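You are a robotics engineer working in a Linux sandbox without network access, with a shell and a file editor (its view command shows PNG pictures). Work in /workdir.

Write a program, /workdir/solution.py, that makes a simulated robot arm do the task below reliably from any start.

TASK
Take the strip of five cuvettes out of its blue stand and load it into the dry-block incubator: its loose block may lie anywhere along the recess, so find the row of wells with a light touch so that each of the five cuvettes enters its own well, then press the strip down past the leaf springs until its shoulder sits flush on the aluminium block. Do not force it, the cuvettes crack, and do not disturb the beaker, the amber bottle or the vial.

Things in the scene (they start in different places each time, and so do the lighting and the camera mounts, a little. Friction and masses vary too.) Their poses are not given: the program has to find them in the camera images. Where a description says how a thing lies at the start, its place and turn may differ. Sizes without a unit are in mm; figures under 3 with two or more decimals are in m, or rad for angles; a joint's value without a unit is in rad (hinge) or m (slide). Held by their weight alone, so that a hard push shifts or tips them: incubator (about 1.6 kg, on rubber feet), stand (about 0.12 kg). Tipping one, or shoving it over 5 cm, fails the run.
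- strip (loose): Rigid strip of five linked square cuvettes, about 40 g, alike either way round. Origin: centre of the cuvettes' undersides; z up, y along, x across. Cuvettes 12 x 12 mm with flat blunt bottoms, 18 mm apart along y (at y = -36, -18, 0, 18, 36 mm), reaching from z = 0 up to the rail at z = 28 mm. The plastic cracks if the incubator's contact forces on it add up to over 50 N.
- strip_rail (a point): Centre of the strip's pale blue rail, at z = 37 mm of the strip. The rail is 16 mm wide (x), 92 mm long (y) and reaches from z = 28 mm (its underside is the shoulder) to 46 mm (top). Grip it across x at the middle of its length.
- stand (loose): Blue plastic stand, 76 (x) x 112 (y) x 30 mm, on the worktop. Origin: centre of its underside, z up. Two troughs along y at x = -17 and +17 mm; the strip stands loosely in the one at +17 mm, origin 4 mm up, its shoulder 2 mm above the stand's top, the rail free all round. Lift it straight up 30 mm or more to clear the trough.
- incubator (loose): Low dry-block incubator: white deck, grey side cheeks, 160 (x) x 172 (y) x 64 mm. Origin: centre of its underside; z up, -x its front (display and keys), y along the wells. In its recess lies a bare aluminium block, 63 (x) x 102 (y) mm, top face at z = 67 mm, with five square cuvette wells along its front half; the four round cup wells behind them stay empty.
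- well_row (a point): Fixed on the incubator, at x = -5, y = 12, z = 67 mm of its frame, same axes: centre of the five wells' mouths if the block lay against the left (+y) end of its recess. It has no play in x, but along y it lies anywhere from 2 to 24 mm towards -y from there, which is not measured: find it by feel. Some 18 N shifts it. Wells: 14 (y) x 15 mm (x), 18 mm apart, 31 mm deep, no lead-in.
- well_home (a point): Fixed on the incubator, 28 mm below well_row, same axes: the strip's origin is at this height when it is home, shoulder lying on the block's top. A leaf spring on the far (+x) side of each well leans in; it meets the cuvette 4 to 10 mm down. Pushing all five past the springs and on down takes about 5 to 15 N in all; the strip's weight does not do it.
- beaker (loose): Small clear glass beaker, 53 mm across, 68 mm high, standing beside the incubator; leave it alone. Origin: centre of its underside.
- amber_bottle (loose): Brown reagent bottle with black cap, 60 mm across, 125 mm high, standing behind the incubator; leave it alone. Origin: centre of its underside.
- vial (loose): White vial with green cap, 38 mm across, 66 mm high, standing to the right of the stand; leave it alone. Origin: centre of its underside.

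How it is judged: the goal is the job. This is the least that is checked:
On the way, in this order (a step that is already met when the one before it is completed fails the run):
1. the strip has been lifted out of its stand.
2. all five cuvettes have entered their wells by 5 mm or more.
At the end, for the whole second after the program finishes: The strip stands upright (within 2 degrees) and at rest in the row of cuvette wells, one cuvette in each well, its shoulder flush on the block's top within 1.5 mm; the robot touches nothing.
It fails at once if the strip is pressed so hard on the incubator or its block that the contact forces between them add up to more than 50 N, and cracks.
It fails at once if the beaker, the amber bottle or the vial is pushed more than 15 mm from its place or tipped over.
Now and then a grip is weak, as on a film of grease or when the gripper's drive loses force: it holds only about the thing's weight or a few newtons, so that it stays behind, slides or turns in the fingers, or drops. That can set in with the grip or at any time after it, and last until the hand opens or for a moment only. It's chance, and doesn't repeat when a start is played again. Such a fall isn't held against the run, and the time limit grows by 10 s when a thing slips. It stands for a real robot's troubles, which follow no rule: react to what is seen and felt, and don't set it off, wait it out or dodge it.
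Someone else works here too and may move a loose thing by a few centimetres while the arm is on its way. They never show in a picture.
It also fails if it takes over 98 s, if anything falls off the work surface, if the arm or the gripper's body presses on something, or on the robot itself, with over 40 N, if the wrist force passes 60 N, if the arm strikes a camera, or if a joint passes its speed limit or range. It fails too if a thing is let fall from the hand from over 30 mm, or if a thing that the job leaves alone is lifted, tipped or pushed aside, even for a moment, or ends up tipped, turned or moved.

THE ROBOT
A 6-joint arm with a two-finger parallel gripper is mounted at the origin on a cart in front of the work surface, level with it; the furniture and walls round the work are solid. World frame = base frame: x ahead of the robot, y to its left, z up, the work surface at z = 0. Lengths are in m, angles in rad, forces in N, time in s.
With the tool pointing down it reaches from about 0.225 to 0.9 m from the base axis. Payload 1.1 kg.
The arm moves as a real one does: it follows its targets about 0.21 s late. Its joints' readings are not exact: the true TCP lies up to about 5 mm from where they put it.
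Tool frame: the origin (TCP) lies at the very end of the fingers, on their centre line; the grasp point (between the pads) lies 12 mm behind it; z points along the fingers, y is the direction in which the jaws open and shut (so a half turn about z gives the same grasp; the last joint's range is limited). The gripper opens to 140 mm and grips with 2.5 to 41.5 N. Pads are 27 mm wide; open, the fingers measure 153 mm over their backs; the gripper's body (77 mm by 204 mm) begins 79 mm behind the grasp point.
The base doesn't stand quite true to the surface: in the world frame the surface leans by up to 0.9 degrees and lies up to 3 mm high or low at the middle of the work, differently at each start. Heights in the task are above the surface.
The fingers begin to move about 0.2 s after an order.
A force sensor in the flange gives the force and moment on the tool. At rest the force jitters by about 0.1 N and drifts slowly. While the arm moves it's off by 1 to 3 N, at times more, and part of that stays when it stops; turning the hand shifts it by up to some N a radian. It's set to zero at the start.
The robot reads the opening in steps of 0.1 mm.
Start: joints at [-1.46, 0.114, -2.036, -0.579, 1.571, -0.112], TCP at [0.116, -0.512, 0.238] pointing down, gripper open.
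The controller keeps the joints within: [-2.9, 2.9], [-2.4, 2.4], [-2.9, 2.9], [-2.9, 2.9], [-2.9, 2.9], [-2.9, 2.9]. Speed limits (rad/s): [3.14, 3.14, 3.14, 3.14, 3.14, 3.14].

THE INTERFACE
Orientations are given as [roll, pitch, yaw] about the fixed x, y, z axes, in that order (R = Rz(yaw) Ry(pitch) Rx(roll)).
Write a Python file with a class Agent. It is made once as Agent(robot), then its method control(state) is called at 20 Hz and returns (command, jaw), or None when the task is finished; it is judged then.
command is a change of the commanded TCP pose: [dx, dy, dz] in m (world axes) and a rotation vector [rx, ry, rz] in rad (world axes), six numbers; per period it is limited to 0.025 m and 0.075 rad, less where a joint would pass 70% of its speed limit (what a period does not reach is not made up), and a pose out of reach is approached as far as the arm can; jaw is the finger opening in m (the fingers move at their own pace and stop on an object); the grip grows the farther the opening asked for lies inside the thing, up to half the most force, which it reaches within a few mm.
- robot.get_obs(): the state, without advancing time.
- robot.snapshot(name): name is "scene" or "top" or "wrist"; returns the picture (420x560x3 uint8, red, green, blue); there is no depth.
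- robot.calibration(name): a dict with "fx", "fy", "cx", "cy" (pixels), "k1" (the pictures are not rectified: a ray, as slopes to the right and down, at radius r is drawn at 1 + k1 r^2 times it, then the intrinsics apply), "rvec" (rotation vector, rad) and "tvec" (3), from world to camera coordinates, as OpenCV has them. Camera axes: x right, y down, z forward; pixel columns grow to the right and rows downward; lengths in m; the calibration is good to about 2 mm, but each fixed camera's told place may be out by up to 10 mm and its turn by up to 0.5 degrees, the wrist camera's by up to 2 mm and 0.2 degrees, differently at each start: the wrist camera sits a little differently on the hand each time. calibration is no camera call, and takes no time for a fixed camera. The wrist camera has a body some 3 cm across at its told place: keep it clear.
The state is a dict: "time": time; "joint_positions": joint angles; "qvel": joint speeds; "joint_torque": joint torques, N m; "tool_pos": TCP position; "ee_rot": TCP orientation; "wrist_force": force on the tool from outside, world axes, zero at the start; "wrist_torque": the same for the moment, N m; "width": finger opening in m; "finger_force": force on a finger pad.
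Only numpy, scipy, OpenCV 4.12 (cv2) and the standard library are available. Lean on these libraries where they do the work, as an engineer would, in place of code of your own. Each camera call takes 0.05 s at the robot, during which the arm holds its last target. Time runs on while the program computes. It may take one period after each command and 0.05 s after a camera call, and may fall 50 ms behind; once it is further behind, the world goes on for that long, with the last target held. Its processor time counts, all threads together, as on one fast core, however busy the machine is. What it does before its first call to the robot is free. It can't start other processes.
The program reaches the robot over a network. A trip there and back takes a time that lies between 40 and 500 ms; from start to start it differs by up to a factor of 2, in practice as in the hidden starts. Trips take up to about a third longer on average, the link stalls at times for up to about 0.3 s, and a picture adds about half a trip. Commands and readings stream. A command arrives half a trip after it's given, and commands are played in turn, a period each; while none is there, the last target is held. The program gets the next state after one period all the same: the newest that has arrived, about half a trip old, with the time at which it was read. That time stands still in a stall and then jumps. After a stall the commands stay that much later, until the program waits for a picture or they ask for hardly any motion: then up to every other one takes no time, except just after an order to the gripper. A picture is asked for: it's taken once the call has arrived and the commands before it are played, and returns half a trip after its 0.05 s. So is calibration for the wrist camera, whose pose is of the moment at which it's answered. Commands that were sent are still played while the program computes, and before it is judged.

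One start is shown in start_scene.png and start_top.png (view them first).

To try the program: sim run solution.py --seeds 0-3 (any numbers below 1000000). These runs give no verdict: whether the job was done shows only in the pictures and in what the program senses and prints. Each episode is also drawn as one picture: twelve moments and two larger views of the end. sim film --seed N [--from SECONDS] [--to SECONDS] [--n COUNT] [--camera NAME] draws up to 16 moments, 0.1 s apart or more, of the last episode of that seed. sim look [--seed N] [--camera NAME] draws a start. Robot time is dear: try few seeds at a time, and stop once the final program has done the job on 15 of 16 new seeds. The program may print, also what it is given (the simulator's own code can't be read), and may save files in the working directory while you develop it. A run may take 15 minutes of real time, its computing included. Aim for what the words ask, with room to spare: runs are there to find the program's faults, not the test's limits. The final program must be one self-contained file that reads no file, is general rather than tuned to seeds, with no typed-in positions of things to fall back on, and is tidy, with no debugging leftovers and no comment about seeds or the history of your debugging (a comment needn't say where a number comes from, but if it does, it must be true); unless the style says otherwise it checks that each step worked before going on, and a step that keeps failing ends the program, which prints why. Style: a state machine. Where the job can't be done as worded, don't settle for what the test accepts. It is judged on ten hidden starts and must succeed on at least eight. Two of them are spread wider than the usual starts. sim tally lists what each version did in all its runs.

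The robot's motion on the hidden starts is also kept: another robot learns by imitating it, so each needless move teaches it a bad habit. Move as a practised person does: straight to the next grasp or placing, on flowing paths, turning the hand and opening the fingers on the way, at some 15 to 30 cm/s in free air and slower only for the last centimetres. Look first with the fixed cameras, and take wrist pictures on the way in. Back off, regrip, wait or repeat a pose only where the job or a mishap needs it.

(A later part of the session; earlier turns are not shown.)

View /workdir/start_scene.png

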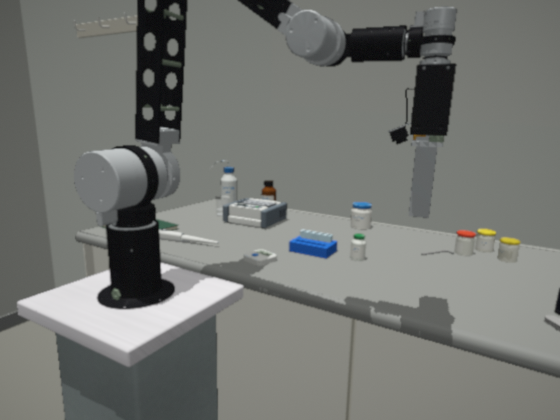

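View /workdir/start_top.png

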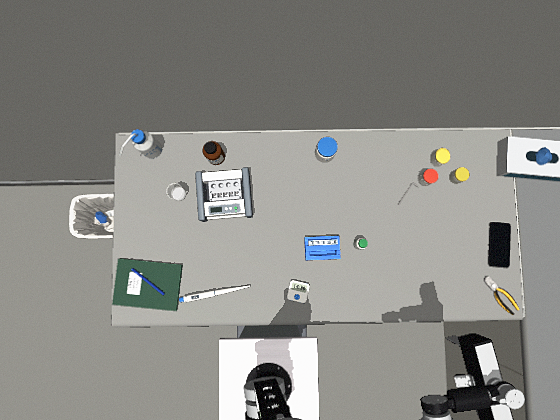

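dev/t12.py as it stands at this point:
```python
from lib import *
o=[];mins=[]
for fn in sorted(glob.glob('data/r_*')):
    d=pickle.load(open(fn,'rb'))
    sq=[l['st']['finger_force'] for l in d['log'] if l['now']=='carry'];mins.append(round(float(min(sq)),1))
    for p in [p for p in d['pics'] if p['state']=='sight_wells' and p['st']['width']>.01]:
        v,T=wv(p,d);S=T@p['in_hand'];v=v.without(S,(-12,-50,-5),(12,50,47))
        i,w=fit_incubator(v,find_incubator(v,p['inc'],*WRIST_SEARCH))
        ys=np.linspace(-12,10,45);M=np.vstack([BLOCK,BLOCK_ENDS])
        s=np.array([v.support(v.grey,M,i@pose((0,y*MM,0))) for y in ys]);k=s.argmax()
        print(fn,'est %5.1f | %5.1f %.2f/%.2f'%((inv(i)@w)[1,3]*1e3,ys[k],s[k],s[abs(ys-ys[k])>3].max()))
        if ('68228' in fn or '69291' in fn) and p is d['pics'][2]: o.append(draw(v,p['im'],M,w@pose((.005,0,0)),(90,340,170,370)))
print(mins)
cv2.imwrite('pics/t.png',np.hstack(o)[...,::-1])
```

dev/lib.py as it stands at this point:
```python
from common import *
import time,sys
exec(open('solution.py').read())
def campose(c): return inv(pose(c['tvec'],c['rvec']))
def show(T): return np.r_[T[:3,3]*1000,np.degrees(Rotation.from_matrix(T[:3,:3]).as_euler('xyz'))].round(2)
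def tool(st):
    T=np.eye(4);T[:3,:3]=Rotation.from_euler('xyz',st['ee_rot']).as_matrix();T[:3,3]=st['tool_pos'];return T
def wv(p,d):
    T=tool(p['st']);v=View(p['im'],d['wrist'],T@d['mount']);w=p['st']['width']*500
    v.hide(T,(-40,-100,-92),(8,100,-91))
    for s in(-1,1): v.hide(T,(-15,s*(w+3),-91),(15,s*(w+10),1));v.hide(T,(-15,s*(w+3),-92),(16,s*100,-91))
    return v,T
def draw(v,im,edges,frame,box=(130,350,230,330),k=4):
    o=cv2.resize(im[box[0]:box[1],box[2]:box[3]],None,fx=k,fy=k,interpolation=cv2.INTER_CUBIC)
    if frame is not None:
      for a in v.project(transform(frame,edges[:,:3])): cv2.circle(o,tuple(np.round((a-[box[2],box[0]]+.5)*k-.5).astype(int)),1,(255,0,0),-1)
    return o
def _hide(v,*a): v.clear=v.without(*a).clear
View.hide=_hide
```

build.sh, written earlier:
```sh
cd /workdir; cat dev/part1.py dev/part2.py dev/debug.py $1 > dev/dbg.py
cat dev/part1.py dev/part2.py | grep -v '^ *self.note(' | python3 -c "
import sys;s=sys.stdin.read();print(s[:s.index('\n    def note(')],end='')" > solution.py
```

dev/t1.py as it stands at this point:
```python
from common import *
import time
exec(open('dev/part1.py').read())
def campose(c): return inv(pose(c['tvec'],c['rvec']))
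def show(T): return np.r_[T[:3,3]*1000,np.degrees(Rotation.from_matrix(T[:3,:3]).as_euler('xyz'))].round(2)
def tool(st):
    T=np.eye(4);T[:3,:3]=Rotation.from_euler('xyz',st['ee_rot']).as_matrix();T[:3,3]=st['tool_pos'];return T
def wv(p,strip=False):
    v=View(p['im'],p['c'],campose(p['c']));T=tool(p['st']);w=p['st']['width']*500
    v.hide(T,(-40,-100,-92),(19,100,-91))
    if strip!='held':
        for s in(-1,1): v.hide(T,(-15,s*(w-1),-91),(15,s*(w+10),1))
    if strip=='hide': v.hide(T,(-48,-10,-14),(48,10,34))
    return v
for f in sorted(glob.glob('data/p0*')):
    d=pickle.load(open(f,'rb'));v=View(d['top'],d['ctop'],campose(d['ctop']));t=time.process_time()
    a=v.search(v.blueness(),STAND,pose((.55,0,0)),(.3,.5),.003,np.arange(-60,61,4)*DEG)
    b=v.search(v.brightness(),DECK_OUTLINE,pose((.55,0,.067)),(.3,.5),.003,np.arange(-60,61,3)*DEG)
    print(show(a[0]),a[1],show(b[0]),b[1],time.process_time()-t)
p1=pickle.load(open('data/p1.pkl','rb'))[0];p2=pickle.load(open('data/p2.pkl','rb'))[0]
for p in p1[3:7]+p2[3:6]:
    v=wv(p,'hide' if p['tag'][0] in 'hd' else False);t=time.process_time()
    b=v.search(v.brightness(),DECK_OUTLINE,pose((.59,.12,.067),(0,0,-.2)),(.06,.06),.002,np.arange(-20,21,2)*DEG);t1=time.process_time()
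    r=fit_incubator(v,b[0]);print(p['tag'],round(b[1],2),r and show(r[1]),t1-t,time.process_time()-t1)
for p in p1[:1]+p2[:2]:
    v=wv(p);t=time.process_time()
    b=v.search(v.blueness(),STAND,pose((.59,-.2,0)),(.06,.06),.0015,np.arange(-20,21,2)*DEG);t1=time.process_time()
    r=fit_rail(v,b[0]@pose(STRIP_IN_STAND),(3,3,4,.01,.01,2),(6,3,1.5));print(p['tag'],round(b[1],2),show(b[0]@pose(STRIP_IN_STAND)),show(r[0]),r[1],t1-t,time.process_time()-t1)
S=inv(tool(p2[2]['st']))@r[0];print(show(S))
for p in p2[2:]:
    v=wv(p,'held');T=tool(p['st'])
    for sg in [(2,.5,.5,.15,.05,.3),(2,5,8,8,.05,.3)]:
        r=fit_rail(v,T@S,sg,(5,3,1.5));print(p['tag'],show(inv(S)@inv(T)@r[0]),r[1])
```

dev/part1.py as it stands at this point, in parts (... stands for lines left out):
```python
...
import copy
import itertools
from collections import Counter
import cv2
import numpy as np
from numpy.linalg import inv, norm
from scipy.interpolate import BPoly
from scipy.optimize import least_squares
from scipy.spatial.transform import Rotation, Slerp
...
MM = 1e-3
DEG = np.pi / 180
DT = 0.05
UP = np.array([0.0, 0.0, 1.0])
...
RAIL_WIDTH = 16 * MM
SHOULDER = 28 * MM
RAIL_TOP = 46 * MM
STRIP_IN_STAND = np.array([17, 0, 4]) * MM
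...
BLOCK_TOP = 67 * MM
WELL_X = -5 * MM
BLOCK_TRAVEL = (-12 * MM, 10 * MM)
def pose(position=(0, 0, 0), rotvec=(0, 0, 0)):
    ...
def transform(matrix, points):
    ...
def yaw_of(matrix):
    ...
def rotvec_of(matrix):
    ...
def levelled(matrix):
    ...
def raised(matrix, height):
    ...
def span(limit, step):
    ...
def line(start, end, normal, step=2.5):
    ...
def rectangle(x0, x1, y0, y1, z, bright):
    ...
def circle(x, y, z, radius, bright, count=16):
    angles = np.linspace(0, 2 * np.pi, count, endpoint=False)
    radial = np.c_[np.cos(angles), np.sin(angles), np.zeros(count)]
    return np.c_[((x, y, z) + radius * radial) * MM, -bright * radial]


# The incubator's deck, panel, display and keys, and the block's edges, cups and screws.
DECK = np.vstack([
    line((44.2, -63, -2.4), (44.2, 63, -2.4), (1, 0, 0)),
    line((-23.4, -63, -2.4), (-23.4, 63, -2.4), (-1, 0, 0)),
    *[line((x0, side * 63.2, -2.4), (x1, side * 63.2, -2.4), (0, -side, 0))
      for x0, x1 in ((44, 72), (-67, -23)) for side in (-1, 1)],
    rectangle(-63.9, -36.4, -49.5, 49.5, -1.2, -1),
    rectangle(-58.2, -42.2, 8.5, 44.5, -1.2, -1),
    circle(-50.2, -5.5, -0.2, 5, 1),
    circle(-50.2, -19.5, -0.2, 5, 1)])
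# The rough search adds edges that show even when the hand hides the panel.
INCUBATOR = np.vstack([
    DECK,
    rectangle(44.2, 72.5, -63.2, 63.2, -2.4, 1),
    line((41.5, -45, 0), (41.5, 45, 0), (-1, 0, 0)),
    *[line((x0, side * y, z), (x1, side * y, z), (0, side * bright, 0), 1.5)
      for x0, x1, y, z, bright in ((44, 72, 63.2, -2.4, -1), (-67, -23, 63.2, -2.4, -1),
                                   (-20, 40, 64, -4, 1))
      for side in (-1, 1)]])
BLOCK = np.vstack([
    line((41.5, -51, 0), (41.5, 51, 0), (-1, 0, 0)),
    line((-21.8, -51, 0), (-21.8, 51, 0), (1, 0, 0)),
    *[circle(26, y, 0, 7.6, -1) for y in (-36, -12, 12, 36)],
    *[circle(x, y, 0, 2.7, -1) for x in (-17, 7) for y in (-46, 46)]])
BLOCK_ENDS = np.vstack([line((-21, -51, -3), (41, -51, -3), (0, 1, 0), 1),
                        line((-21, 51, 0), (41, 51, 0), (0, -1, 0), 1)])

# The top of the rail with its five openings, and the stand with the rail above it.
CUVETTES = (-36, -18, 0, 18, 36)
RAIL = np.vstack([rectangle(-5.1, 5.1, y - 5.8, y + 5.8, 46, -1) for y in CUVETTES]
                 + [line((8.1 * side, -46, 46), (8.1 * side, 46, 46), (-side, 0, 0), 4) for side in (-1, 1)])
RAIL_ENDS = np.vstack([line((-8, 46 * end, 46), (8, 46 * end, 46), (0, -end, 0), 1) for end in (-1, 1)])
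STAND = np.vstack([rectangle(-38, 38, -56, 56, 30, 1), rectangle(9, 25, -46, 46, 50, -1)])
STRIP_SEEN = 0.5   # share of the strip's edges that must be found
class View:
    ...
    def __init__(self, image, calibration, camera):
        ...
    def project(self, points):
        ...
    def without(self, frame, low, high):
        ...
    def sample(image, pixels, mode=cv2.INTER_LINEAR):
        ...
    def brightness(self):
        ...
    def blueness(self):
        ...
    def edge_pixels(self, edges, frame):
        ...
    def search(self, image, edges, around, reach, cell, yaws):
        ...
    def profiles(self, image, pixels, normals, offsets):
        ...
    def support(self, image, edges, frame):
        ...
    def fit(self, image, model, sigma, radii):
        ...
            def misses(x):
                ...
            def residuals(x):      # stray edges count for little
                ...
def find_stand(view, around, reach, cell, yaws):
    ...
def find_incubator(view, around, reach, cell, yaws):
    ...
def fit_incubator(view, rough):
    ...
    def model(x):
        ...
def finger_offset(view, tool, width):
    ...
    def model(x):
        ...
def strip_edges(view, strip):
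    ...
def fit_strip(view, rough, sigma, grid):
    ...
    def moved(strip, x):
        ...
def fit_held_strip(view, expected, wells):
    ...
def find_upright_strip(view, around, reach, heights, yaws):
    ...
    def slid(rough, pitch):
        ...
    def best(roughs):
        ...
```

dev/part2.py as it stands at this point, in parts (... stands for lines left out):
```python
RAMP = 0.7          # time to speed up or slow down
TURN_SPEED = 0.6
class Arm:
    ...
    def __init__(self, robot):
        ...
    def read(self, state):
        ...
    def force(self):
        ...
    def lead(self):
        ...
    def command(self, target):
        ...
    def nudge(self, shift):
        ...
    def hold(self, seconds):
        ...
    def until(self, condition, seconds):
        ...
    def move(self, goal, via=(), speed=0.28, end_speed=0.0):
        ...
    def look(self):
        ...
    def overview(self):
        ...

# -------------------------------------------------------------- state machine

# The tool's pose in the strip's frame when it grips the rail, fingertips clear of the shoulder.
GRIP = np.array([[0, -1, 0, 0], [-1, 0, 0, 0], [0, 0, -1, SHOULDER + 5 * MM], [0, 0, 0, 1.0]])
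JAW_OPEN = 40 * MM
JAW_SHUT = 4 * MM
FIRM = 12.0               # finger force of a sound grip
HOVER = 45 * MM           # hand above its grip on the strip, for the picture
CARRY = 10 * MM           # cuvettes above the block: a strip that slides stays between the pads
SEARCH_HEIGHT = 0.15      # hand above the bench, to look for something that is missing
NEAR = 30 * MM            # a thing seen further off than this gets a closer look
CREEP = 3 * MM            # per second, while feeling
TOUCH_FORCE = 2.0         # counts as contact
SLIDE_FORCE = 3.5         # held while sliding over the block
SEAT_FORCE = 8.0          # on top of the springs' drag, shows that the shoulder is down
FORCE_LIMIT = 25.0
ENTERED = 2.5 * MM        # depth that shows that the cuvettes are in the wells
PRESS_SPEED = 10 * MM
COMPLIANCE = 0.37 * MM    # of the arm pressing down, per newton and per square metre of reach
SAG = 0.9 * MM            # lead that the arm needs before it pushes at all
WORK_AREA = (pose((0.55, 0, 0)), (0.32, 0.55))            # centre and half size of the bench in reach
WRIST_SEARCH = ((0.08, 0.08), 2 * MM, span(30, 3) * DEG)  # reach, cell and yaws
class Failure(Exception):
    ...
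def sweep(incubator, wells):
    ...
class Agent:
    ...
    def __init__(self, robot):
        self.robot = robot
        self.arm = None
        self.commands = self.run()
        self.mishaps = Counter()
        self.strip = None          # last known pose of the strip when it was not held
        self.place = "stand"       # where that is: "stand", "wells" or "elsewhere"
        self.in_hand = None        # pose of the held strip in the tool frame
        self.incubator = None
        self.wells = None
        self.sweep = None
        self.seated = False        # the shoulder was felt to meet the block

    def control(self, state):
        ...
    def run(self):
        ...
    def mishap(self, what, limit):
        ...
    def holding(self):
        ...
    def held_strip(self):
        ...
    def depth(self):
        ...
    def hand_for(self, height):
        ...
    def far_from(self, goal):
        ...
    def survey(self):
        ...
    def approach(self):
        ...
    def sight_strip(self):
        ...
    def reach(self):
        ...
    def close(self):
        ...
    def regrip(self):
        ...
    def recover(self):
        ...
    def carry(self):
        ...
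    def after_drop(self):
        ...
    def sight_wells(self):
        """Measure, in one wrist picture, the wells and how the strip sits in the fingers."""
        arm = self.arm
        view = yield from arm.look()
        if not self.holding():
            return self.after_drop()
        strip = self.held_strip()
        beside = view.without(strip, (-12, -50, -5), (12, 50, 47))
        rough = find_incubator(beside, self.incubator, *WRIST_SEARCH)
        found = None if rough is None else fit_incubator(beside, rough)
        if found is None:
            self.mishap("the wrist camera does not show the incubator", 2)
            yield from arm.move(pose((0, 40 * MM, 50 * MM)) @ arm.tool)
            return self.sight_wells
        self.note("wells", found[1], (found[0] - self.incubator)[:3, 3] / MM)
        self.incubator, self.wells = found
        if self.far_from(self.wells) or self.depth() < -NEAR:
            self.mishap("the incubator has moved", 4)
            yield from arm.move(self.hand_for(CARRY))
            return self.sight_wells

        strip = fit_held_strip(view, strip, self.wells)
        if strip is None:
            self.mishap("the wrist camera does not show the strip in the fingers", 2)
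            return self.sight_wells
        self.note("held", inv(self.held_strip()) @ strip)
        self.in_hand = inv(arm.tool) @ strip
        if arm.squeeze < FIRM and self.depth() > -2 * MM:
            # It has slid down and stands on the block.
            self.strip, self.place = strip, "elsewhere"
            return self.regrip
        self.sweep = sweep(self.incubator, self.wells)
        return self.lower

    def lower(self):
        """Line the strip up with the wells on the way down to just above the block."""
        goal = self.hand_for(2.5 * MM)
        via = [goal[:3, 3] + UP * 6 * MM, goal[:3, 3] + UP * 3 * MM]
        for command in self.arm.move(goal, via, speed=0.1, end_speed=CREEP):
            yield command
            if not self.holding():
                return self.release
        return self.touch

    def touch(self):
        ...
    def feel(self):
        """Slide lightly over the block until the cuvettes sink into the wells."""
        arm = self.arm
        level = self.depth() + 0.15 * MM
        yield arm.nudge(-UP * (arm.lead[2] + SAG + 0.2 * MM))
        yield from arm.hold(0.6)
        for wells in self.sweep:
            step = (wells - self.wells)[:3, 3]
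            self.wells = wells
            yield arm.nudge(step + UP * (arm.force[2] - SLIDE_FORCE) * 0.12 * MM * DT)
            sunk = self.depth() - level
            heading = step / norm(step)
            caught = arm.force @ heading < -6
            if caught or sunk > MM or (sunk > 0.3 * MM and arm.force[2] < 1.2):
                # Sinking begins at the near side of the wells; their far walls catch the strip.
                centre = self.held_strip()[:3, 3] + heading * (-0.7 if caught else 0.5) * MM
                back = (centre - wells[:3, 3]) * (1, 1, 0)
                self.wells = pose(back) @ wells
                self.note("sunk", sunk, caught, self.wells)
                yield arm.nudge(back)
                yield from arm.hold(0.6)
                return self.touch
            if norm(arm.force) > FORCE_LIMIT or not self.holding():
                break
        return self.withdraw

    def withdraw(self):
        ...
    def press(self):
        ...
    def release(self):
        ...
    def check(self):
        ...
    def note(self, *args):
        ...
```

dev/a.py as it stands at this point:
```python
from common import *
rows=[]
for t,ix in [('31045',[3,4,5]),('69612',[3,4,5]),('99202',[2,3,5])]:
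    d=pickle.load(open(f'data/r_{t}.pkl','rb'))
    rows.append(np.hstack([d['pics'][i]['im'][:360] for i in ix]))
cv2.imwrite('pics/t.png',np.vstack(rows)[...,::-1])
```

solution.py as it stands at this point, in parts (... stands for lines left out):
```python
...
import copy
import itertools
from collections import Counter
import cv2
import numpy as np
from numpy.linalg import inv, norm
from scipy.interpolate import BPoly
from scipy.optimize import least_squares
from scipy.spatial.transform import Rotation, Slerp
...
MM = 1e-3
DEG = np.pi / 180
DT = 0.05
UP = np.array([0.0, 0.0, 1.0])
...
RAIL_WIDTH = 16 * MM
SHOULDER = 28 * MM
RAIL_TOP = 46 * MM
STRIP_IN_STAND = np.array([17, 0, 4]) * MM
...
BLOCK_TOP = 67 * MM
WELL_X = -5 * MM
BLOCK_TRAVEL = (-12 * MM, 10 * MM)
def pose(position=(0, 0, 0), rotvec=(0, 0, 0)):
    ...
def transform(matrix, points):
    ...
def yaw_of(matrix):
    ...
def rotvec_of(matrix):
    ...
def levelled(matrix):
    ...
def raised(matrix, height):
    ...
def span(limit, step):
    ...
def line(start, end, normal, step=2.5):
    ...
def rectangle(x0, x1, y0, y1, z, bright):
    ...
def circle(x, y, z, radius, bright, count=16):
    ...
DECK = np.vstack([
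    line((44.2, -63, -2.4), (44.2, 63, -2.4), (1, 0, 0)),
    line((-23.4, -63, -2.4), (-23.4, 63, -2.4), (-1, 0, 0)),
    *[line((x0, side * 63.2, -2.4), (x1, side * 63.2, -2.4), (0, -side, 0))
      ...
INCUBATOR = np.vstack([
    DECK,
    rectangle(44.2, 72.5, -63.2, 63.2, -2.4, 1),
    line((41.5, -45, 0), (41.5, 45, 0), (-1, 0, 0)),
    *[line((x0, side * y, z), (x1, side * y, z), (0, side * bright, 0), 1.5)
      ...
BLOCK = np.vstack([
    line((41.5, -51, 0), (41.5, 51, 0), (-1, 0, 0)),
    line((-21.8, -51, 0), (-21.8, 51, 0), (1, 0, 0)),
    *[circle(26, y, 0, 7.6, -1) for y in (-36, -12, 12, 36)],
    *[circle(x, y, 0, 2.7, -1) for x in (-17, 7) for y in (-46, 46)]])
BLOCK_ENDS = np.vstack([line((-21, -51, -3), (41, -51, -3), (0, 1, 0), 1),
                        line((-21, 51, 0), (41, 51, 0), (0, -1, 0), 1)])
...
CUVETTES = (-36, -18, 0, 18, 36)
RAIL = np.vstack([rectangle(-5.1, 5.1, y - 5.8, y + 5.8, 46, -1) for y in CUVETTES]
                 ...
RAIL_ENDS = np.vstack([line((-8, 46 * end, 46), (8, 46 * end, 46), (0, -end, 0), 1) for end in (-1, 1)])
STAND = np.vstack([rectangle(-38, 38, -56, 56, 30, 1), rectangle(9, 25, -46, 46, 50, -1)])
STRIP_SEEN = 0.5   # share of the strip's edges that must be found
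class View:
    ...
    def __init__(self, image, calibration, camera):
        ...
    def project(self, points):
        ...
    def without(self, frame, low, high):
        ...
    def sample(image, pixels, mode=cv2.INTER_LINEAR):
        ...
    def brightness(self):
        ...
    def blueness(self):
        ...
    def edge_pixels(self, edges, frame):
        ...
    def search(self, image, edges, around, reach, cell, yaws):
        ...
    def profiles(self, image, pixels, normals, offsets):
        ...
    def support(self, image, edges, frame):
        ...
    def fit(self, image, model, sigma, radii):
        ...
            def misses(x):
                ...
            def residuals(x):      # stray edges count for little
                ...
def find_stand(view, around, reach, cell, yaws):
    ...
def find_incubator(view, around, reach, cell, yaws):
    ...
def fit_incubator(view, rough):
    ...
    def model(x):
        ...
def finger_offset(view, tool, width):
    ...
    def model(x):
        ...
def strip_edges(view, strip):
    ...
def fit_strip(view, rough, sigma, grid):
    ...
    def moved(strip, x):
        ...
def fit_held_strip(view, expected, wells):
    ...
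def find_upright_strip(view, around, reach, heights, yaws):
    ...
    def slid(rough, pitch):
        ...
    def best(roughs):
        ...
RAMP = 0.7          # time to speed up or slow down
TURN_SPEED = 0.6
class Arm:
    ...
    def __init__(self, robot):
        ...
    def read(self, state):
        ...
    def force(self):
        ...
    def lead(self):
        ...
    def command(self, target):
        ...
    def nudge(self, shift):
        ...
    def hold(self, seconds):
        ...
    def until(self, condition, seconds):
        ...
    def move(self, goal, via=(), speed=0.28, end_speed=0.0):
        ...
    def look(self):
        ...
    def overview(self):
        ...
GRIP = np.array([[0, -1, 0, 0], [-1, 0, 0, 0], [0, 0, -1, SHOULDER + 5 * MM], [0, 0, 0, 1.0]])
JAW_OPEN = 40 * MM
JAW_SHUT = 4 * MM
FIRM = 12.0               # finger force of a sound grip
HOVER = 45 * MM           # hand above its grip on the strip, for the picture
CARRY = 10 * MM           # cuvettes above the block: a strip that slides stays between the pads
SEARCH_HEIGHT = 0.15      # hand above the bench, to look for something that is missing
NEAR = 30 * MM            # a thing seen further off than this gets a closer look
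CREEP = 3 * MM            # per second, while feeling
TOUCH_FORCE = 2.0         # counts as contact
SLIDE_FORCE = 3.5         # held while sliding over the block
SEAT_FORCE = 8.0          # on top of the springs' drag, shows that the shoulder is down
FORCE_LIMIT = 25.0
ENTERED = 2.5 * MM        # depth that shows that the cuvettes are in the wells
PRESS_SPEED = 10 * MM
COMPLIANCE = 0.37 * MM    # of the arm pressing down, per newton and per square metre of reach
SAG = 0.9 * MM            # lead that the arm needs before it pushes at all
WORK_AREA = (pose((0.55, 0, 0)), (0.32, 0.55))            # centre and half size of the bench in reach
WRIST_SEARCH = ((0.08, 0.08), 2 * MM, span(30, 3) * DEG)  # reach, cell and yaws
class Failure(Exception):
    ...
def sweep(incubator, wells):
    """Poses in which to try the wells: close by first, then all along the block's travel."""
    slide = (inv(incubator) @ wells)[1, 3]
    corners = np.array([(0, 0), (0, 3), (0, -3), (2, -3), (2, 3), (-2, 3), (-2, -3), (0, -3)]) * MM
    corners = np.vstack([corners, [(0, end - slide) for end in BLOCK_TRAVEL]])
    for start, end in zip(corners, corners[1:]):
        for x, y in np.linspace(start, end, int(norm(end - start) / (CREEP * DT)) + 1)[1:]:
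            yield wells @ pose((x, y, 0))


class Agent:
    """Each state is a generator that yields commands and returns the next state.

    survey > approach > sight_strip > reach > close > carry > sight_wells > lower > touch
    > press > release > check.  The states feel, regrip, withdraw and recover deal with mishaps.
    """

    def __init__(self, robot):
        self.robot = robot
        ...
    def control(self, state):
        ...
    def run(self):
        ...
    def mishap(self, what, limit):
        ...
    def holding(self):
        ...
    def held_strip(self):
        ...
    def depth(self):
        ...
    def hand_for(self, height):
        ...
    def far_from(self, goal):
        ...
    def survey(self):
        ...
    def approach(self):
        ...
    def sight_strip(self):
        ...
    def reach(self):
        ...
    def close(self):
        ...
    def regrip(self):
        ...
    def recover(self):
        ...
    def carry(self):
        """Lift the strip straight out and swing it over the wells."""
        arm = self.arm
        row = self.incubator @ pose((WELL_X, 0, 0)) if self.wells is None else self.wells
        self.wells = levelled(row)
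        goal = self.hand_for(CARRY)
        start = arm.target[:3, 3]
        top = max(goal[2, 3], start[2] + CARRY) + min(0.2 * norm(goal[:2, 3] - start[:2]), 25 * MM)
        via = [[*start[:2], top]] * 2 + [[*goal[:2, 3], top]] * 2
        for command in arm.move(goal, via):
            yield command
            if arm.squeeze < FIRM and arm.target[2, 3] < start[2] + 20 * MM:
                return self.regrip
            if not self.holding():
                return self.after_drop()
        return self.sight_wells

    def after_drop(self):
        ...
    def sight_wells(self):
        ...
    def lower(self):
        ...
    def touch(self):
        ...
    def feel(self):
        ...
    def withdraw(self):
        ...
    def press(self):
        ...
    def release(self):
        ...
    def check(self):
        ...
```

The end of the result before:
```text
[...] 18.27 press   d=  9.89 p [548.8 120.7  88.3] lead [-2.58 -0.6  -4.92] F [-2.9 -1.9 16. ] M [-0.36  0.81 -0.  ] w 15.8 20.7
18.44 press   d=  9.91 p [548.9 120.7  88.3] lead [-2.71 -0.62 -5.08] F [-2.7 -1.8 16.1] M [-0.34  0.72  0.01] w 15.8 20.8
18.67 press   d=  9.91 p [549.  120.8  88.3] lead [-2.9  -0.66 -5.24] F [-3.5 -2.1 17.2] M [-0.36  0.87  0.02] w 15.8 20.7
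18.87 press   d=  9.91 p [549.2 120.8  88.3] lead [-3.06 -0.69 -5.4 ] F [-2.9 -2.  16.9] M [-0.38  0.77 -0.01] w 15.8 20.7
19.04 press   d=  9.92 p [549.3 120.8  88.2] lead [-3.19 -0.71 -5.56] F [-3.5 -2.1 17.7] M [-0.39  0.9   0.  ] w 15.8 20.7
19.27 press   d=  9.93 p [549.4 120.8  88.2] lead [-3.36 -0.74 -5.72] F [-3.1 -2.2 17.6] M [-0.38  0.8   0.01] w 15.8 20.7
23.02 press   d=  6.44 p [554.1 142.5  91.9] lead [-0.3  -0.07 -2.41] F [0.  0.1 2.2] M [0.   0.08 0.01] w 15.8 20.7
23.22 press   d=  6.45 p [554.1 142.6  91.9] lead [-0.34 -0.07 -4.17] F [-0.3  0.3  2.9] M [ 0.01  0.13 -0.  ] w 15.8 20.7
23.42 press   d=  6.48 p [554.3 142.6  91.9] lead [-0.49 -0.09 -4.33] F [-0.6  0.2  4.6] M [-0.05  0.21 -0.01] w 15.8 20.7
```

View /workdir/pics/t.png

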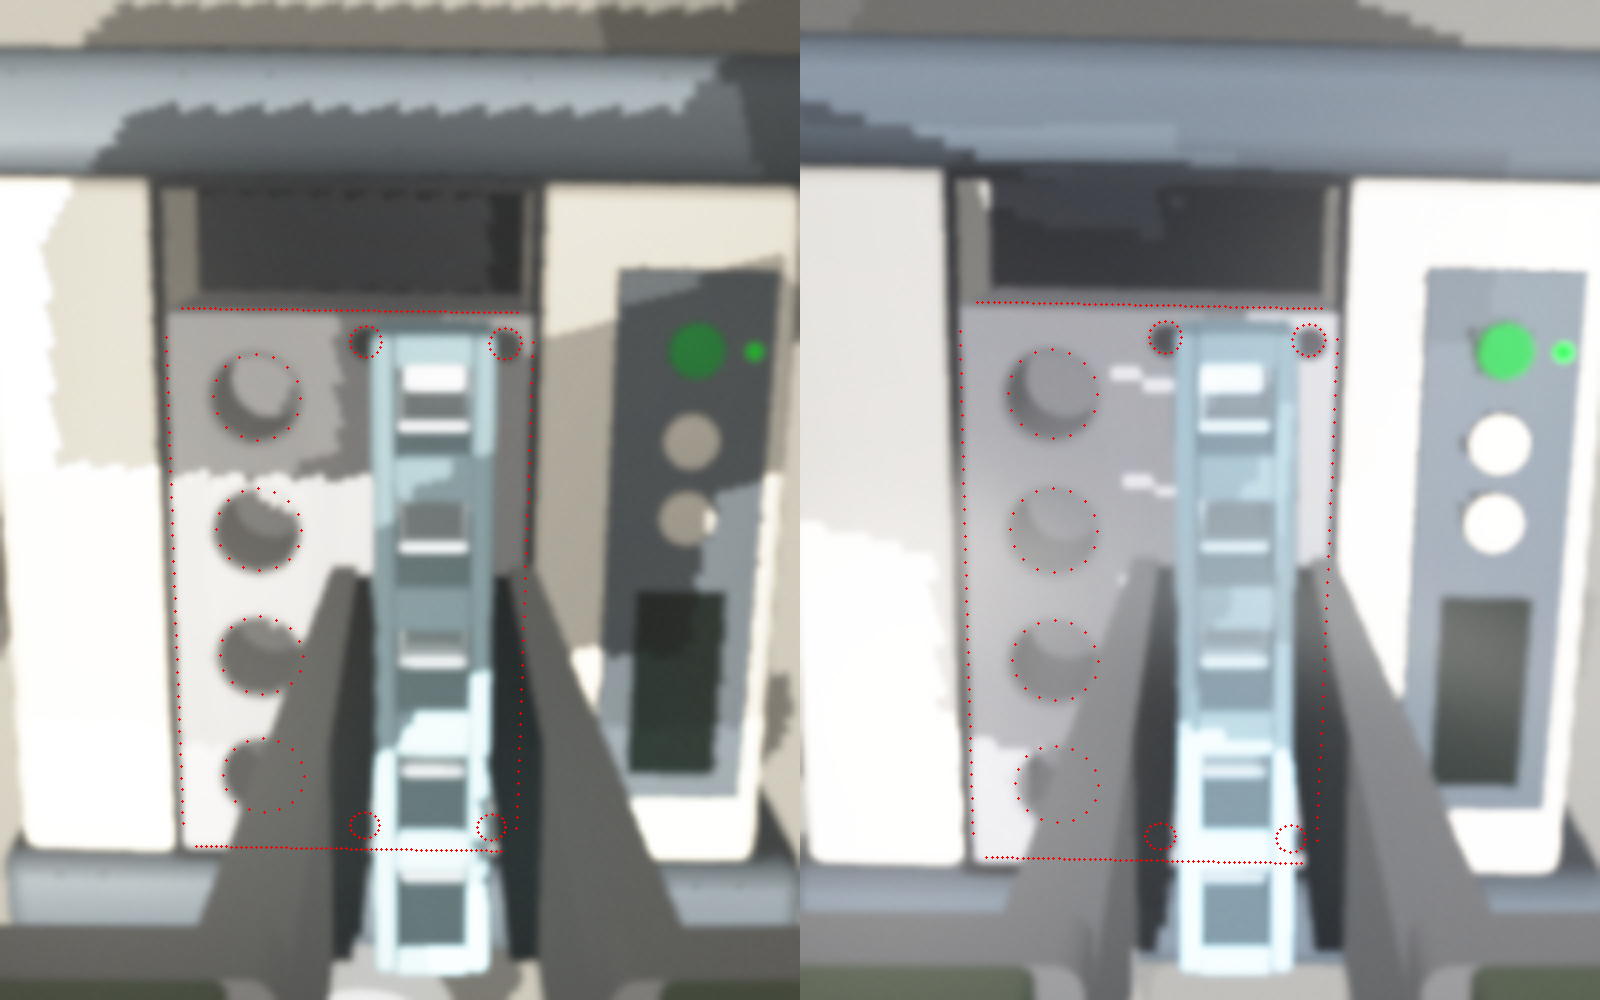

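```bash
cd /workdir; python3 - <<'E'
def rep(a,b):
    global s
    assert s.count(a)==1,a
    s=s.replace(a,b)
s=open('dev/part1.py').read()
rep("BLOCK_ENDS = np.vstack([line((-21, -51, -3), (41, -51, -3), (0, 1, 0), 1),\n                        line((-21, 51, 0), (41, 51, 0), (0, -1, 0), 1)])","BLOCK_ENDS = np.vstack([line((-21, 51.2 * end, 0), (41, 51.2 * end, 0), (0, -end, 0), 1) for end in (-1, 1)])")
open('dev/part1.py','w').write(s)
s=open('dev/part2.py').read()
rep("FIRM = 12.0               # finger force of a sound grip","FIRM = 18.0               # finger force below which a grip counts as weak")
rep("        self.sweep = None\n","        self.sweep = None          # what is left of the search by feel\n        self.catches = 0           # how often that search has snagged\n")
rep("        self.sweep = sweep(self.incubator, self.wells)\n","        self.sweep, self.catches = sweep(self.incubator, self.wells), 0\n")
rep('''            if caught or sunk > MM''','''            self.catches += caught
            if self.catches > 2 or norm(arm.force) > FORCE_LIMIT or not self.holding():
                break
            if caught or sunk > MM''')
rep('''                return self.touch
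            if norm(arm.force) > FORCE_LIMIT or not self.holding():
                break
''','''                return self.touch
''')
open('dev/part2.py','w').write(s)
E
sh dev/build.sh; python3 dev/t12.py; python3 - <<'E'
import pickle
d=pickle.load(open('/workdir/data/r_68228.pkl','rb'));last=None
for l in d['log'][:400]:
    f=round(l['st']['finger_force']/3)
    if f!=last: print(round(l['st']['time'],2),l['now'],round(l['st']['finger_force'],1))
    last=f
E
sed -i 's/r=find_stand(v,p\[.strip.\]@pose(-STRIP_IN_STAND),(.07,.07),.002,span(24,3)\*DEG)/r=find_stand(v,p["strip"]@pose(-STRIP_IN_STAND),*WRIST_SEARCH)/' dev/t4.py; python3 dev/t4.py | grep -E "lost|loose|end|stand"
```

```text
data/r_13411.pkl est -11.4 | -11.5 0.33/0.08
data/r_20363.pkl est   1.7 |   1.5 0.29/0.01
data/r_21958.pkl est   5.4 |   6.0 0.14/0.08
data/r_31045.pkl est  -0.5 |  -0.5 0.23/0.07
data/r_32214.pkl est  -1.6 |  -1.5 0.27/0.06
data/r_35938.pkl est  -2.7 |  -2.5 0.30/0.01
data/r_39234.pkl est  -4.8 |  -5.0 0.31/0.00
data/r_44325.pkl est  -8.0 |  -8.0 0.35/-0.00
data/r_47127.pkl est   2.3 |   2.5 0.30/0.05
data/r_68228.pkl est   9.7 |  10.0 0.18/0.09
data/r_68228.pkl est  10.0 |  10.0 0.22/0.03
data/r_68228.pkl est   9.8 |  10.0 0.22/0.02
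data/r_69291.pkl est   9.4 |  10.0 0.15/0.08
data/r_69291.pkl est   9.5 |   9.5 0.20/-0.01
data/r_69921.pkl est   0.8 |   0.0 0.24/0.08
data/r_72035.pkl est   1.7 |   1.0 0.25/0.06
data/r_83849.pkl est   8.6 |   8.5 0.20/0.03
data/r_91319.pkl est -10.5 | -10.5 0.31/0.04
data/r_93627.pkl est   3.4 |   3.0 0.26/0.12
data/r_99202.pkl est  -9.6 | -10.0 0.27/0.04
[20.7, 20.6, 20.6, 20.7, 20.7, 20.7, 0.0, 20.5, 20.7, 20.6, 0.0, 0.0, 20.7, 20.7, 20.7, 20.7, 20.7, 0.0, 20.6, 20.7, 20.7, 1.2, 0.0]
0.0 approach 0.0
6.86 carry 20.7
10.21 lower 15.8
16.86 press 20.7
19.97 release 0.0
  stand [ 497.98 -148.49    0.15    0.04   -0.     -8.79] 0.81 0.07
  loose [ 0.   -0.21 -1.44  0.81  0.   -0.18] 0.74 0.2
  end [ -1.71  -0.21 -27.79   0.14  -0.01  -0.07] 0.79 0.03 [-0.07 -0.4   0.52 -0.15 -0.02 -0.03]
  stand [ 499.21 -171.61    2.62    0.24    0.01   14.93] 0.97 0.07
  loose [ 0.51 -1.53  1.1   0.13  0.    0.14] 0.81 0.19
  end [ -1.84  -0.9  -27.67  -0.21  -0.01  -0.03] 0.7 0.03 [ 0.   -0.36  0.46  0.05 -0.03 -0.06]
  stand [ 541.89 -140.33   -2.02    0.38    0.    -18.31] 0.83 0.07
  loose [-0.23 -0.48 -1.11  1.13  0.   -0.1 ] 0.8 0.19
  end [ -1.64   0.06 -28.37   0.15  -0.02   0.09] 0.79 0.03 [-0.01 -0.25  0.8   0.41 -0.08 -0.11]
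  stand [ 618.35 -117.13    0.29   -0.02   -0.      2.03] 0.89 0.07
  loose [ 2.07 -0.75  0.04 -0.1   0.    0.11] 0.83 0.19
  end [ -1.44   0.48 -27.12   0.07   0.     0.23] 0.75 0.03 [ 0.14 -0.22  0.81  0.35 -0.08 -0.04]
  stand [ 599.63 -191.26    0.68    0.01   -0.      9.59] 0.74 0.07
  lost [ 598.56 -190.73    1.62    0.84   -0.1     9.34] 1.19
  stand [ 593.11 -178.82    3.39    0.4     0.      7.37] 0.94 0.07
  lost None 1.19
  stand [ 447.33 -262.63    0.47    0.39    0.     12.22] 0.83 0.07
  lost None 1.16
  stand [ 386.08 -297.97    1.67   -0.      0.    -15.99] 0.92 0.07
  lost None 1.12
  stand [655.31 -75.53  -0.35  -0.46   0.   -19.07] 0.9 0.07
  lost [647.39 -56.82  25.84  -0.58  -0.27 -10.37] 1.2
```

```bash
cd /workdir; cat > dev/t13.py <<'E'
from lib import *
its=[]
for fn in sorted(glob.glob('data/r_*')):
    d=pickle.load(open(fn,'rb'))
    for p in [p for p in d['pics'] if p['state']=='sight_wells' and p['st']['width']>.01]:
        v,T=wv(p,d);S=T@p['in_hand'];v=v.without(S,(-12,-50,-5),(12,50,47))
        i,w=fit_incubator(v,find_incubator(v,p['inc'],*WRIST_SEARCH));its.append((v,i,(inv(i)@w)[1,3]*1e3))
ys=np.linspace(-12,10,45)
near=BLOCK_ENDS[BLOCK_ENDS[:,1]<0]
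for name,M in [('all',np.vstack([BLOCK,BLOCK_ENDS])),('noends',BLOCK),('cups2',np.vstack([BLOCK,BLOCK_ENDS[::2]])),('low',np.vstack([BLOCK,BLOCK_ENDS[::2],(near-(0,0,.025,0,0,0))[::2]]))]:
  for c,b in [(10,.3),(5,.4),(5,.5)]:
    r=[]
    for v,i,y0 in its:
        s=[]
        for y in ys:
            px,n,seen=v.edge_pixels(M,i@pose((0,y*MM,0)));st=np.maximum(v.profiles(v.grey,px,n,np.zeros(1))[:,0],0);s.append(np.mean(seen*(st/(st+c)-b)))
        s=np.array(s);o=abs(ys-y0)>3;r.append((round(s[~o].max()-s[o].max(),3),round(y0),ys[o][s[o].argmax()]))
    print(name,c,b,[tuple(map(float,x)) for x in sorted(r)[:4]])
E
python3 dev/t13.py
```

```text
all 10 0.3 [(0.05999999865889549, 5.0, -12.0), (0.07699999958276749, 9.0, 6.0), (0.08799999952316284, 10.0, 6.5), (0.1080000028014183, 3.0, 0.0)]
all 5 0.4 [(0.06700000166893005, 5.0, -12.0), (0.09099999815225601, 9.0, 6.0), (0.09099999815225601, 10.0, 6.5), (0.10700000077486038, 3.0, 0.0)]
all 5 0.5 [(0.08900000154972076, 5.0, 2.0), (0.09200000017881393, 9.0, 6.0), (0.09200000017881393, 10.0, 6.5), (0.1120000034570694, 3.0, 0.0)]
noends 10 0.3 [(0.05900000035762787, 5.0, 8.5), (0.08399999886751175, 1.0, 4.0), (0.08699999749660492, 10.0, -12.0), (0.08799999952316284, 9.0, -12.0)]
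noends 5 0.4 [(0.0689999982714653, 5.0, 8.5), (0.08699999749660492, 1.0, 4.0), (0.09600000083446503, 10.0, -12.0), (0.09799999743700027, 10.0, -12.0)]
noends 5 0.5 [(0.06800000369548798, 5.0, 8.5), (0.08500000089406967, 1.0, 4.0), (0.10400000214576721, 10.0, 6.5), (0.11100000143051147, 3.0, 6.5)]
cups2 10 0.3 [(0.0689999982714653, 5.0, 8.5), (0.07999999821186066, 9.0, 6.0), (0.08900000154972076, 10.0, 6.5), (0.11299999803304672, 3.0, 0.0)]
cups2 5 0.4 [(0.07699999958276749, 5.0, 8.5), (0.09399999678134918, 10.0, 6.5), (0.09700000286102295, 9.0, 6.0), (0.11400000005960464, 3.0, 0.0)]
cups2 5 0.5 [(0.07699999958276749, 5.0, 8.5), (0.0949999988079071, 10.0, 6.5), (0.09799999743700027, 9.0, 6.0), (0.11999999731779099, 3.0, 0.0)]
low 10 0.3 [(0.06199999898672104, 5.0, 8.5), (0.10300000011920929, 9.0, 6.0), (0.10300000011920929, 10.0, 6.5), (0.12300000339746475, 1.0, 4.0)]
low 5 0.4 [(0.07199999690055847, 5.0, 8.5), (0.11500000208616257, 10.0, 6.5), (0.12200000137090683, 9.0, 6.0), (0.12600000202655792, 1.0, 4.0)]
low 5 0.5 [(0.07100000232458115, 5.0, 8.5), (0.11599999666213989, 10.0, 6.5), (0.11900000274181366, 1.0, 4.0), (0.12399999797344208, 9.0, 6.0)]
```

```bash
cd /workdir; sed -i 's/(41, 51.2 \* end, 0), (0, -end, 0), 1)/(41, 51.2 * end, 0), (0, -end, 0), 2)/' dev/part1.py; sh dev/build.sh; md5sum solution.py; awk 'length>110' solution.py; sim run solution.py --seeds 100,106 | grep -v drawn; sim run solution.py --seeds 200-207
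```

```text
ce8854781829850236de0a528c0c11c0  solution.py
seed 100: ran (23.59 s, 0.48 s of it while the program computed)
  peaks (forces smoothed over 0.04 s; joint_speed as a share of its limit): {'wrist_N': 13.04, 'joint_speed': 0.3}
  printed:
    The strip is home: felt to seat, and seen 28.6 mm deep.
seed 106: ran (20.29 s, 0.47 s of it while the program computed)
  peaks (forces smoothed over 0.04 s; joint_speed as a share of its limit): {'wrist_N': 14.68, 'joint_speed': 0.31}
  printed:
    The strip is home: felt to seat, and seen 27.8 mm deep.
2 run
seed 200: ran (19.21 s, 0.5 s of it while the program computed)
  peaks (forces smoothed over 0.04 s; joint_speed as a share of its limit): {'wrist_N': 15.92, 'joint_speed': 0.29}
  printed:
    The strip is home: felt to seat, and seen 27.9 mm deep.
seed 201: ran (20.3 s, 0.49 s of it while the program computed)
  peaks (forces smoothed over 0.04 s; joint_speed as a share of its limit): {'wrist_N': 13.46, 'joint_speed': 0.22}
  printed:
    The strip is home: felt to seat, and seen 28.4 mm deep.
seed 202: ran (20.97 s, 0.77 s of it while the program computed)
  peaks (forces smoothed over 0.04 s; joint_speed as a share of its limit): {'wrist_N': 13.14, 'joint_speed': 0.27}
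  printed:
    The strip is home: felt to seat, and seen 27.6 mm deep.
seed 203: ran (20.97 s, 0.49 s of it while the program computed)
  peaks (forces smoothed over 0.04 s; joint_speed as a share of its limit): {'wrist_N': 15.75, 'joint_speed': 0.26}
  printed:
    The strip is home: felt to seat, and seen 27.9 mm deep.
seed 204: ran (18.22 s, 0.47 s of it while the program computed)
  peaks (forces smoothed over 0.04 s; joint_speed as a share of its limit): {'wrist_N': 16.42, 'joint_speed': 0.32}
  printed:
    The strip is home: felt to seat, and seen 27.3 mm deep.
seed 205: ran (18.8 s, 0.5 s of it while the program computed)
  peaks (forces smoothed over 0.04 s; joint_speed as a share of its limit): {'wrist_N': 13.5, 'joint_speed': 0.26}
  printed:
    The strip is home: felt to seat, and seen 27.8 mm deep.
seed 206: ran (18.89 s, 0.5 s of it while the program computed)
  peaks (forces smoothed over 0.04 s; joint_speed as a share of its limit): {'wrist_N': 13.77, 'joint_speed': 0.24}
  printed:
    The strip is home: felt to seat, and seen 27.9 mm deep.
seed 207: ran (25.86 s, 0.48 s of it while the program computed)
  peaks (forces smoothed over 0.04 s; joint_speed as a share of its limit): {'wrist_N': 15.13, 'joint_speed': 0.21}
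  printed:
    6.5 s: the grip is weak
    The strip is home: felt to seat, and seen 28.5 mm deep.
seed 200 drawn, picture: /workdir/pics/film_65_200.png
seed 201 drawn, picture: /workdir/pics/film_65_201.png
seed 202 drawn, picture: /workdir/pics/film_65_202.png
seed 203 drawn, picture: /workdir/pics/film_65_203.png
seed 204 drawn, picture: /workdir/pics/film_65_204.png
seed 205 drawn, picture: /workdir/pics/film_65_205.png
seed 206 drawn, picture: /workdir/pics/film_65_206.png
seed 207 drawn, picture: /workdir/pics/film_65_207.png
8 run
```

```bash
cd /workdir; sim run solution.py --seeds 208-215 | grep -v drawn; python3 - <<'E'
import cv2,glob,numpy as np
o=[]
for s in range(200,216):
    f=sorted(glob.glob(f'pics/film_*_{s}.png'))[-1];im=cv2.imread(f)
    a=np.hstack([im[760:1045,150:450],cv2.resize(im[790:1000,720:1020],(300,285))]);cv2.putText(a,str(s),(4,18),0,.6,(0,255,255),2);o.append(a)
cv2.imwrite('pics/t.png',np.vstack([np.hstack(o[i:i+4]) for i in range(0,16,4)]))
E
sim tally | tail -8
```

View /workdir/pics/t.png

```text
seed 208: ran (20.67 s, 0.49 s of it while the program computed)
  peaks (forces smoothed over 0.04 s; joint_speed as a share of its limit): {'wrist_N': 13.71, 'joint_speed': 0.26}
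  printed:
    The strip is home: felt to seat, and seen 28.1 mm deep.
seed 209: ran (22.92 s, 0.48 s of it while the program computed)
  peaks (forces smoothed over 0.04 s; joint_speed as a share of its limit): {'wrist_N': 13.41, 'joint_speed': 0.28}
  printed:
    The strip is home: felt to seat, and seen 28.1 mm deep.
seed 210: ran (19.27 s, 0.44 s of it while the program computed)
  peaks (forces smoothed over 0.04 s; joint_speed as a share of its limit): {'wrist_N': 14.04, 'joint_speed': 0.24}
  printed:
    The strip is home: felt to seat, and seen 28.4 mm deep.
seed 211: ran (23.87 s, 0.5 s of it while the program computed)
  peaks (forces smoothed over 0.04 s; joint_speed as a share of its limit): {'wrist_N': 13.81, 'joint_speed': 0.28}
  printed:
    The strip is home: felt to seat, and seen 27.0 mm deep.
seed 212: ran (22.7 s, 0.47 s of it while the program computed)
  peaks (forces smoothed over 0.04 s; joint_speed as a share of its limit): {'wrist_N': 14.43, 'joint_speed': 0.3}
  printed:
    The strip is home: felt to seat, and seen 28.3 mm deep.
seed 213: ran (21.23 s, 0.48 s of it while the program computed)
  peaks (forces smoothed over 0.04 s; joint_speed as a share of its limit): {'wrist_N': 13.6, 'joint_speed': 0.24}
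  printed:
    The strip is home: felt to seat, and seen 28.1 mm deep.
seed 214: ran (19.45 s, 0.51 s of it while the program computed)
  peaks (forces smoothed over 0.04 s; joint_speed as a share of its limit): {'wrist_N': 13.17, 'joint_speed': 0.22}
  printed:
    The strip is home: felt to seat, and seen 28.2 mm deep.
seed 215: ran (18.27 s, 0.52 s of it while the program computed)
  peaks (forces smoothed over 0.04 s; joint_speed as a share of its limit): {'wrist_N': 15.17, 'joint_speed': 0.2}
  printed:
    The strip is home: felt to seat, and seen 28.4 mm deep.
8 run
version 10, dev/dbg.py: 3 runs, on seeds 10,12-13; peak wrist force 16 N, highest fall 14 mm, largest shift of a thing to be left alone 0 mm
version 11, dev/dbg.py: 8 runs, on seeds 20-27; peak wrist force 26 N, highest fall 0 mm, largest shift of a thing to be left alone 0 mm
version 12, dev/dbg.py: 3 runs, on seeds 23,25,27; peak wrist force 17 N, highest fall 0 mm, largest shift of a thing to be left alone 0 mm
version 13, dev/dbg.py: 3 runs, on seeds 10,24-25; peak wrist force 15 N, highest fall 0 mm, largest shift of a thing to be left alone 0 mm
version 14, dev/dbg.py: 2 runs, on seeds 10-11; peak wrist force 16 N, highest fall 0 mm, largest shift of a thing to be left alone 0 mm
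version 15, solution.py: 8 runs, on seeds 100-107; peak wrist force 16 N, highest fall 0 mm, largest shift of a thing to be left alone 0 mm
version 16, dev/dbg.py: 2 runs, on seeds 100,106; peak wrist force 19 N, highest fall 0 mm, largest shift of a thing to be left alone 0 mm
version 17, solution.py as it stands: 18 runs, on seeds 100,106,200-215; peak wrist force 16 N, highest fall 0 mm, largest shift of a thing to be left alone 0 mm
```

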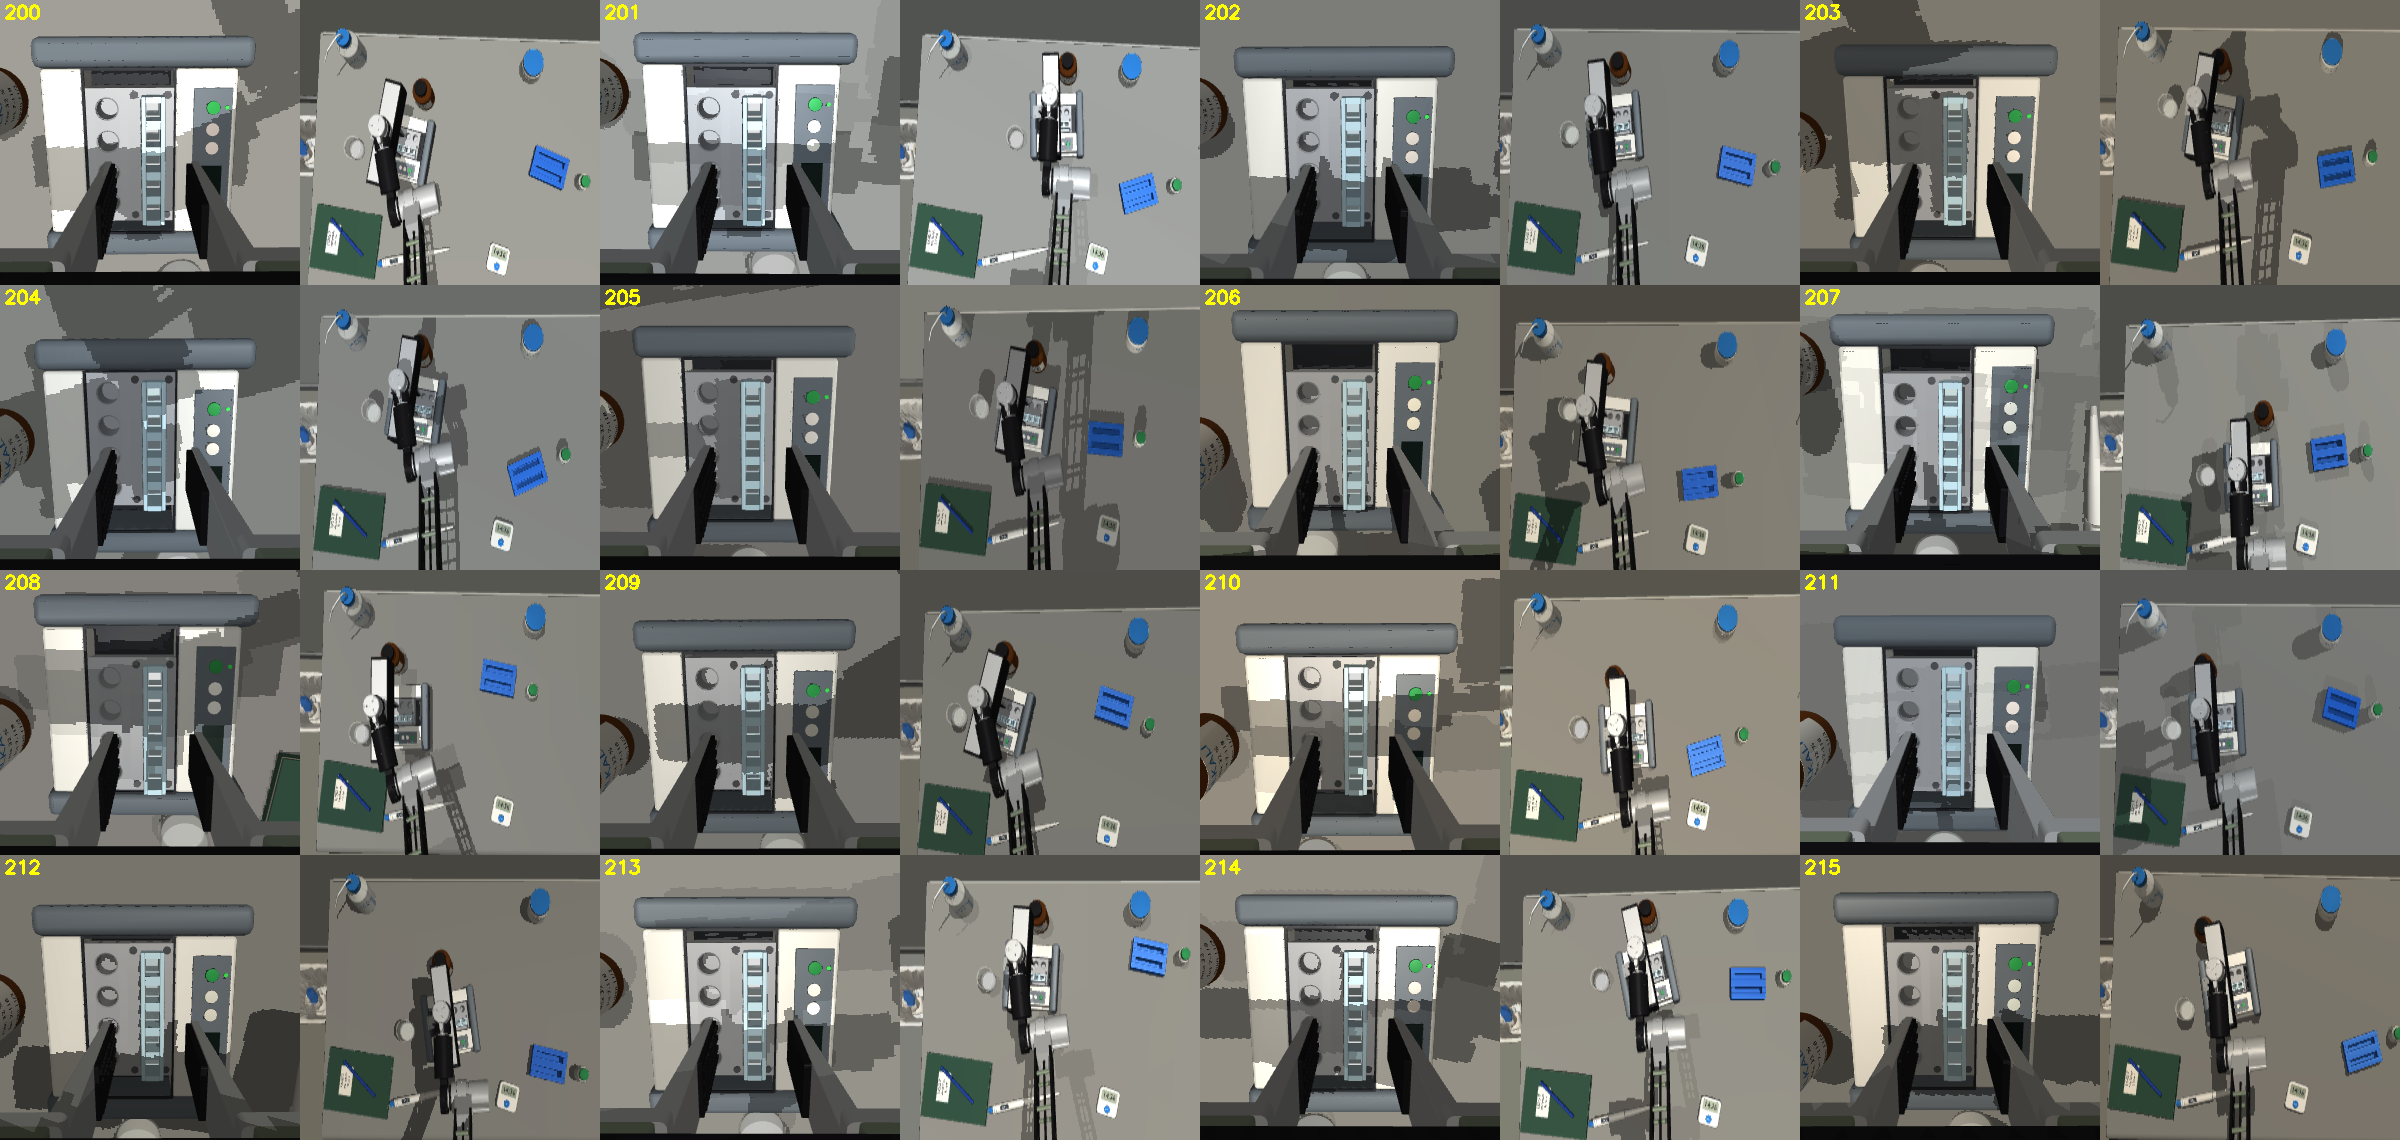

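```bash
cd /workdir; sim tally | head -12; md5sum solution.py; grep -n -i "seed\|note\|open(" solution.py; wc -l solution.py
```

```text
versions 1-5: 10 runs
version 6, dev/dbg.py: 4 runs, on seeds 6-9; peak wrist force 3 N, highest fall 84 mm, largest shift of a thing to be left alone 0 mm
version 7, dev/dbg.py: 4 runs, on seeds 10-13; peak wrist force 16 N, highest fall 0 mm, largest shift of a thing to be left alone 0 mm
version 8, dev/dbg.py: 4 runs, on seeds 10-13; peak wrist force 16 N, highest fall 0 mm, largest shift of a thing to be left alone 0 mm
version 9, dev/dbg.py: 4 runs, on seeds 10-13; peak wrist force 13 N, highest fall 14 mm, largest shift of a thing to be left alone 0 mm
version 10, dev/dbg.py: 3 runs, on seeds 10,12-13; peak wrist force 16 N, highest fall 14 mm, largest shift of a thing to be left alone 0 mm
version 11, dev/dbg.py: 8 runs, on seeds 20-27; peak wrist force 26 N, highest fall 0 mm, largest shift of a thing to be left alone 0 mm
version 12, dev/dbg.py: 3 runs, on seeds 23,25,27; peak wrist force 17 N, highest fall 0 mm, largest shift of a thing to be left alone 0 mm
version 13, dev/dbg.py: 3 runs, on seeds 10,24-25; peak wrist force 15 N, highest fall 0 mm, largest shift of a thing to be left alone 0 mm
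version 14, dev/dbg.py: 2 runs, on seeds 10-11; peak wrist force 16 N, highest fall 0 mm, largest shift of a thing to be left alone 0 mm
version 15, solution.py: 8 runs, on seeds 100-107; peak wrist force 16 N, highest fall 0 mm, largest shift of a thing to be left alone 0 mm
version 16, dev/dbg.py: 2 runs, on seeds 100,106; peak wrist force 19 N, highest fall 0 mm, largest shift of a thing to be left alone 0 mm
ce8854781829850236de0a528c0c11c0  solution.py
829 solution.py
```

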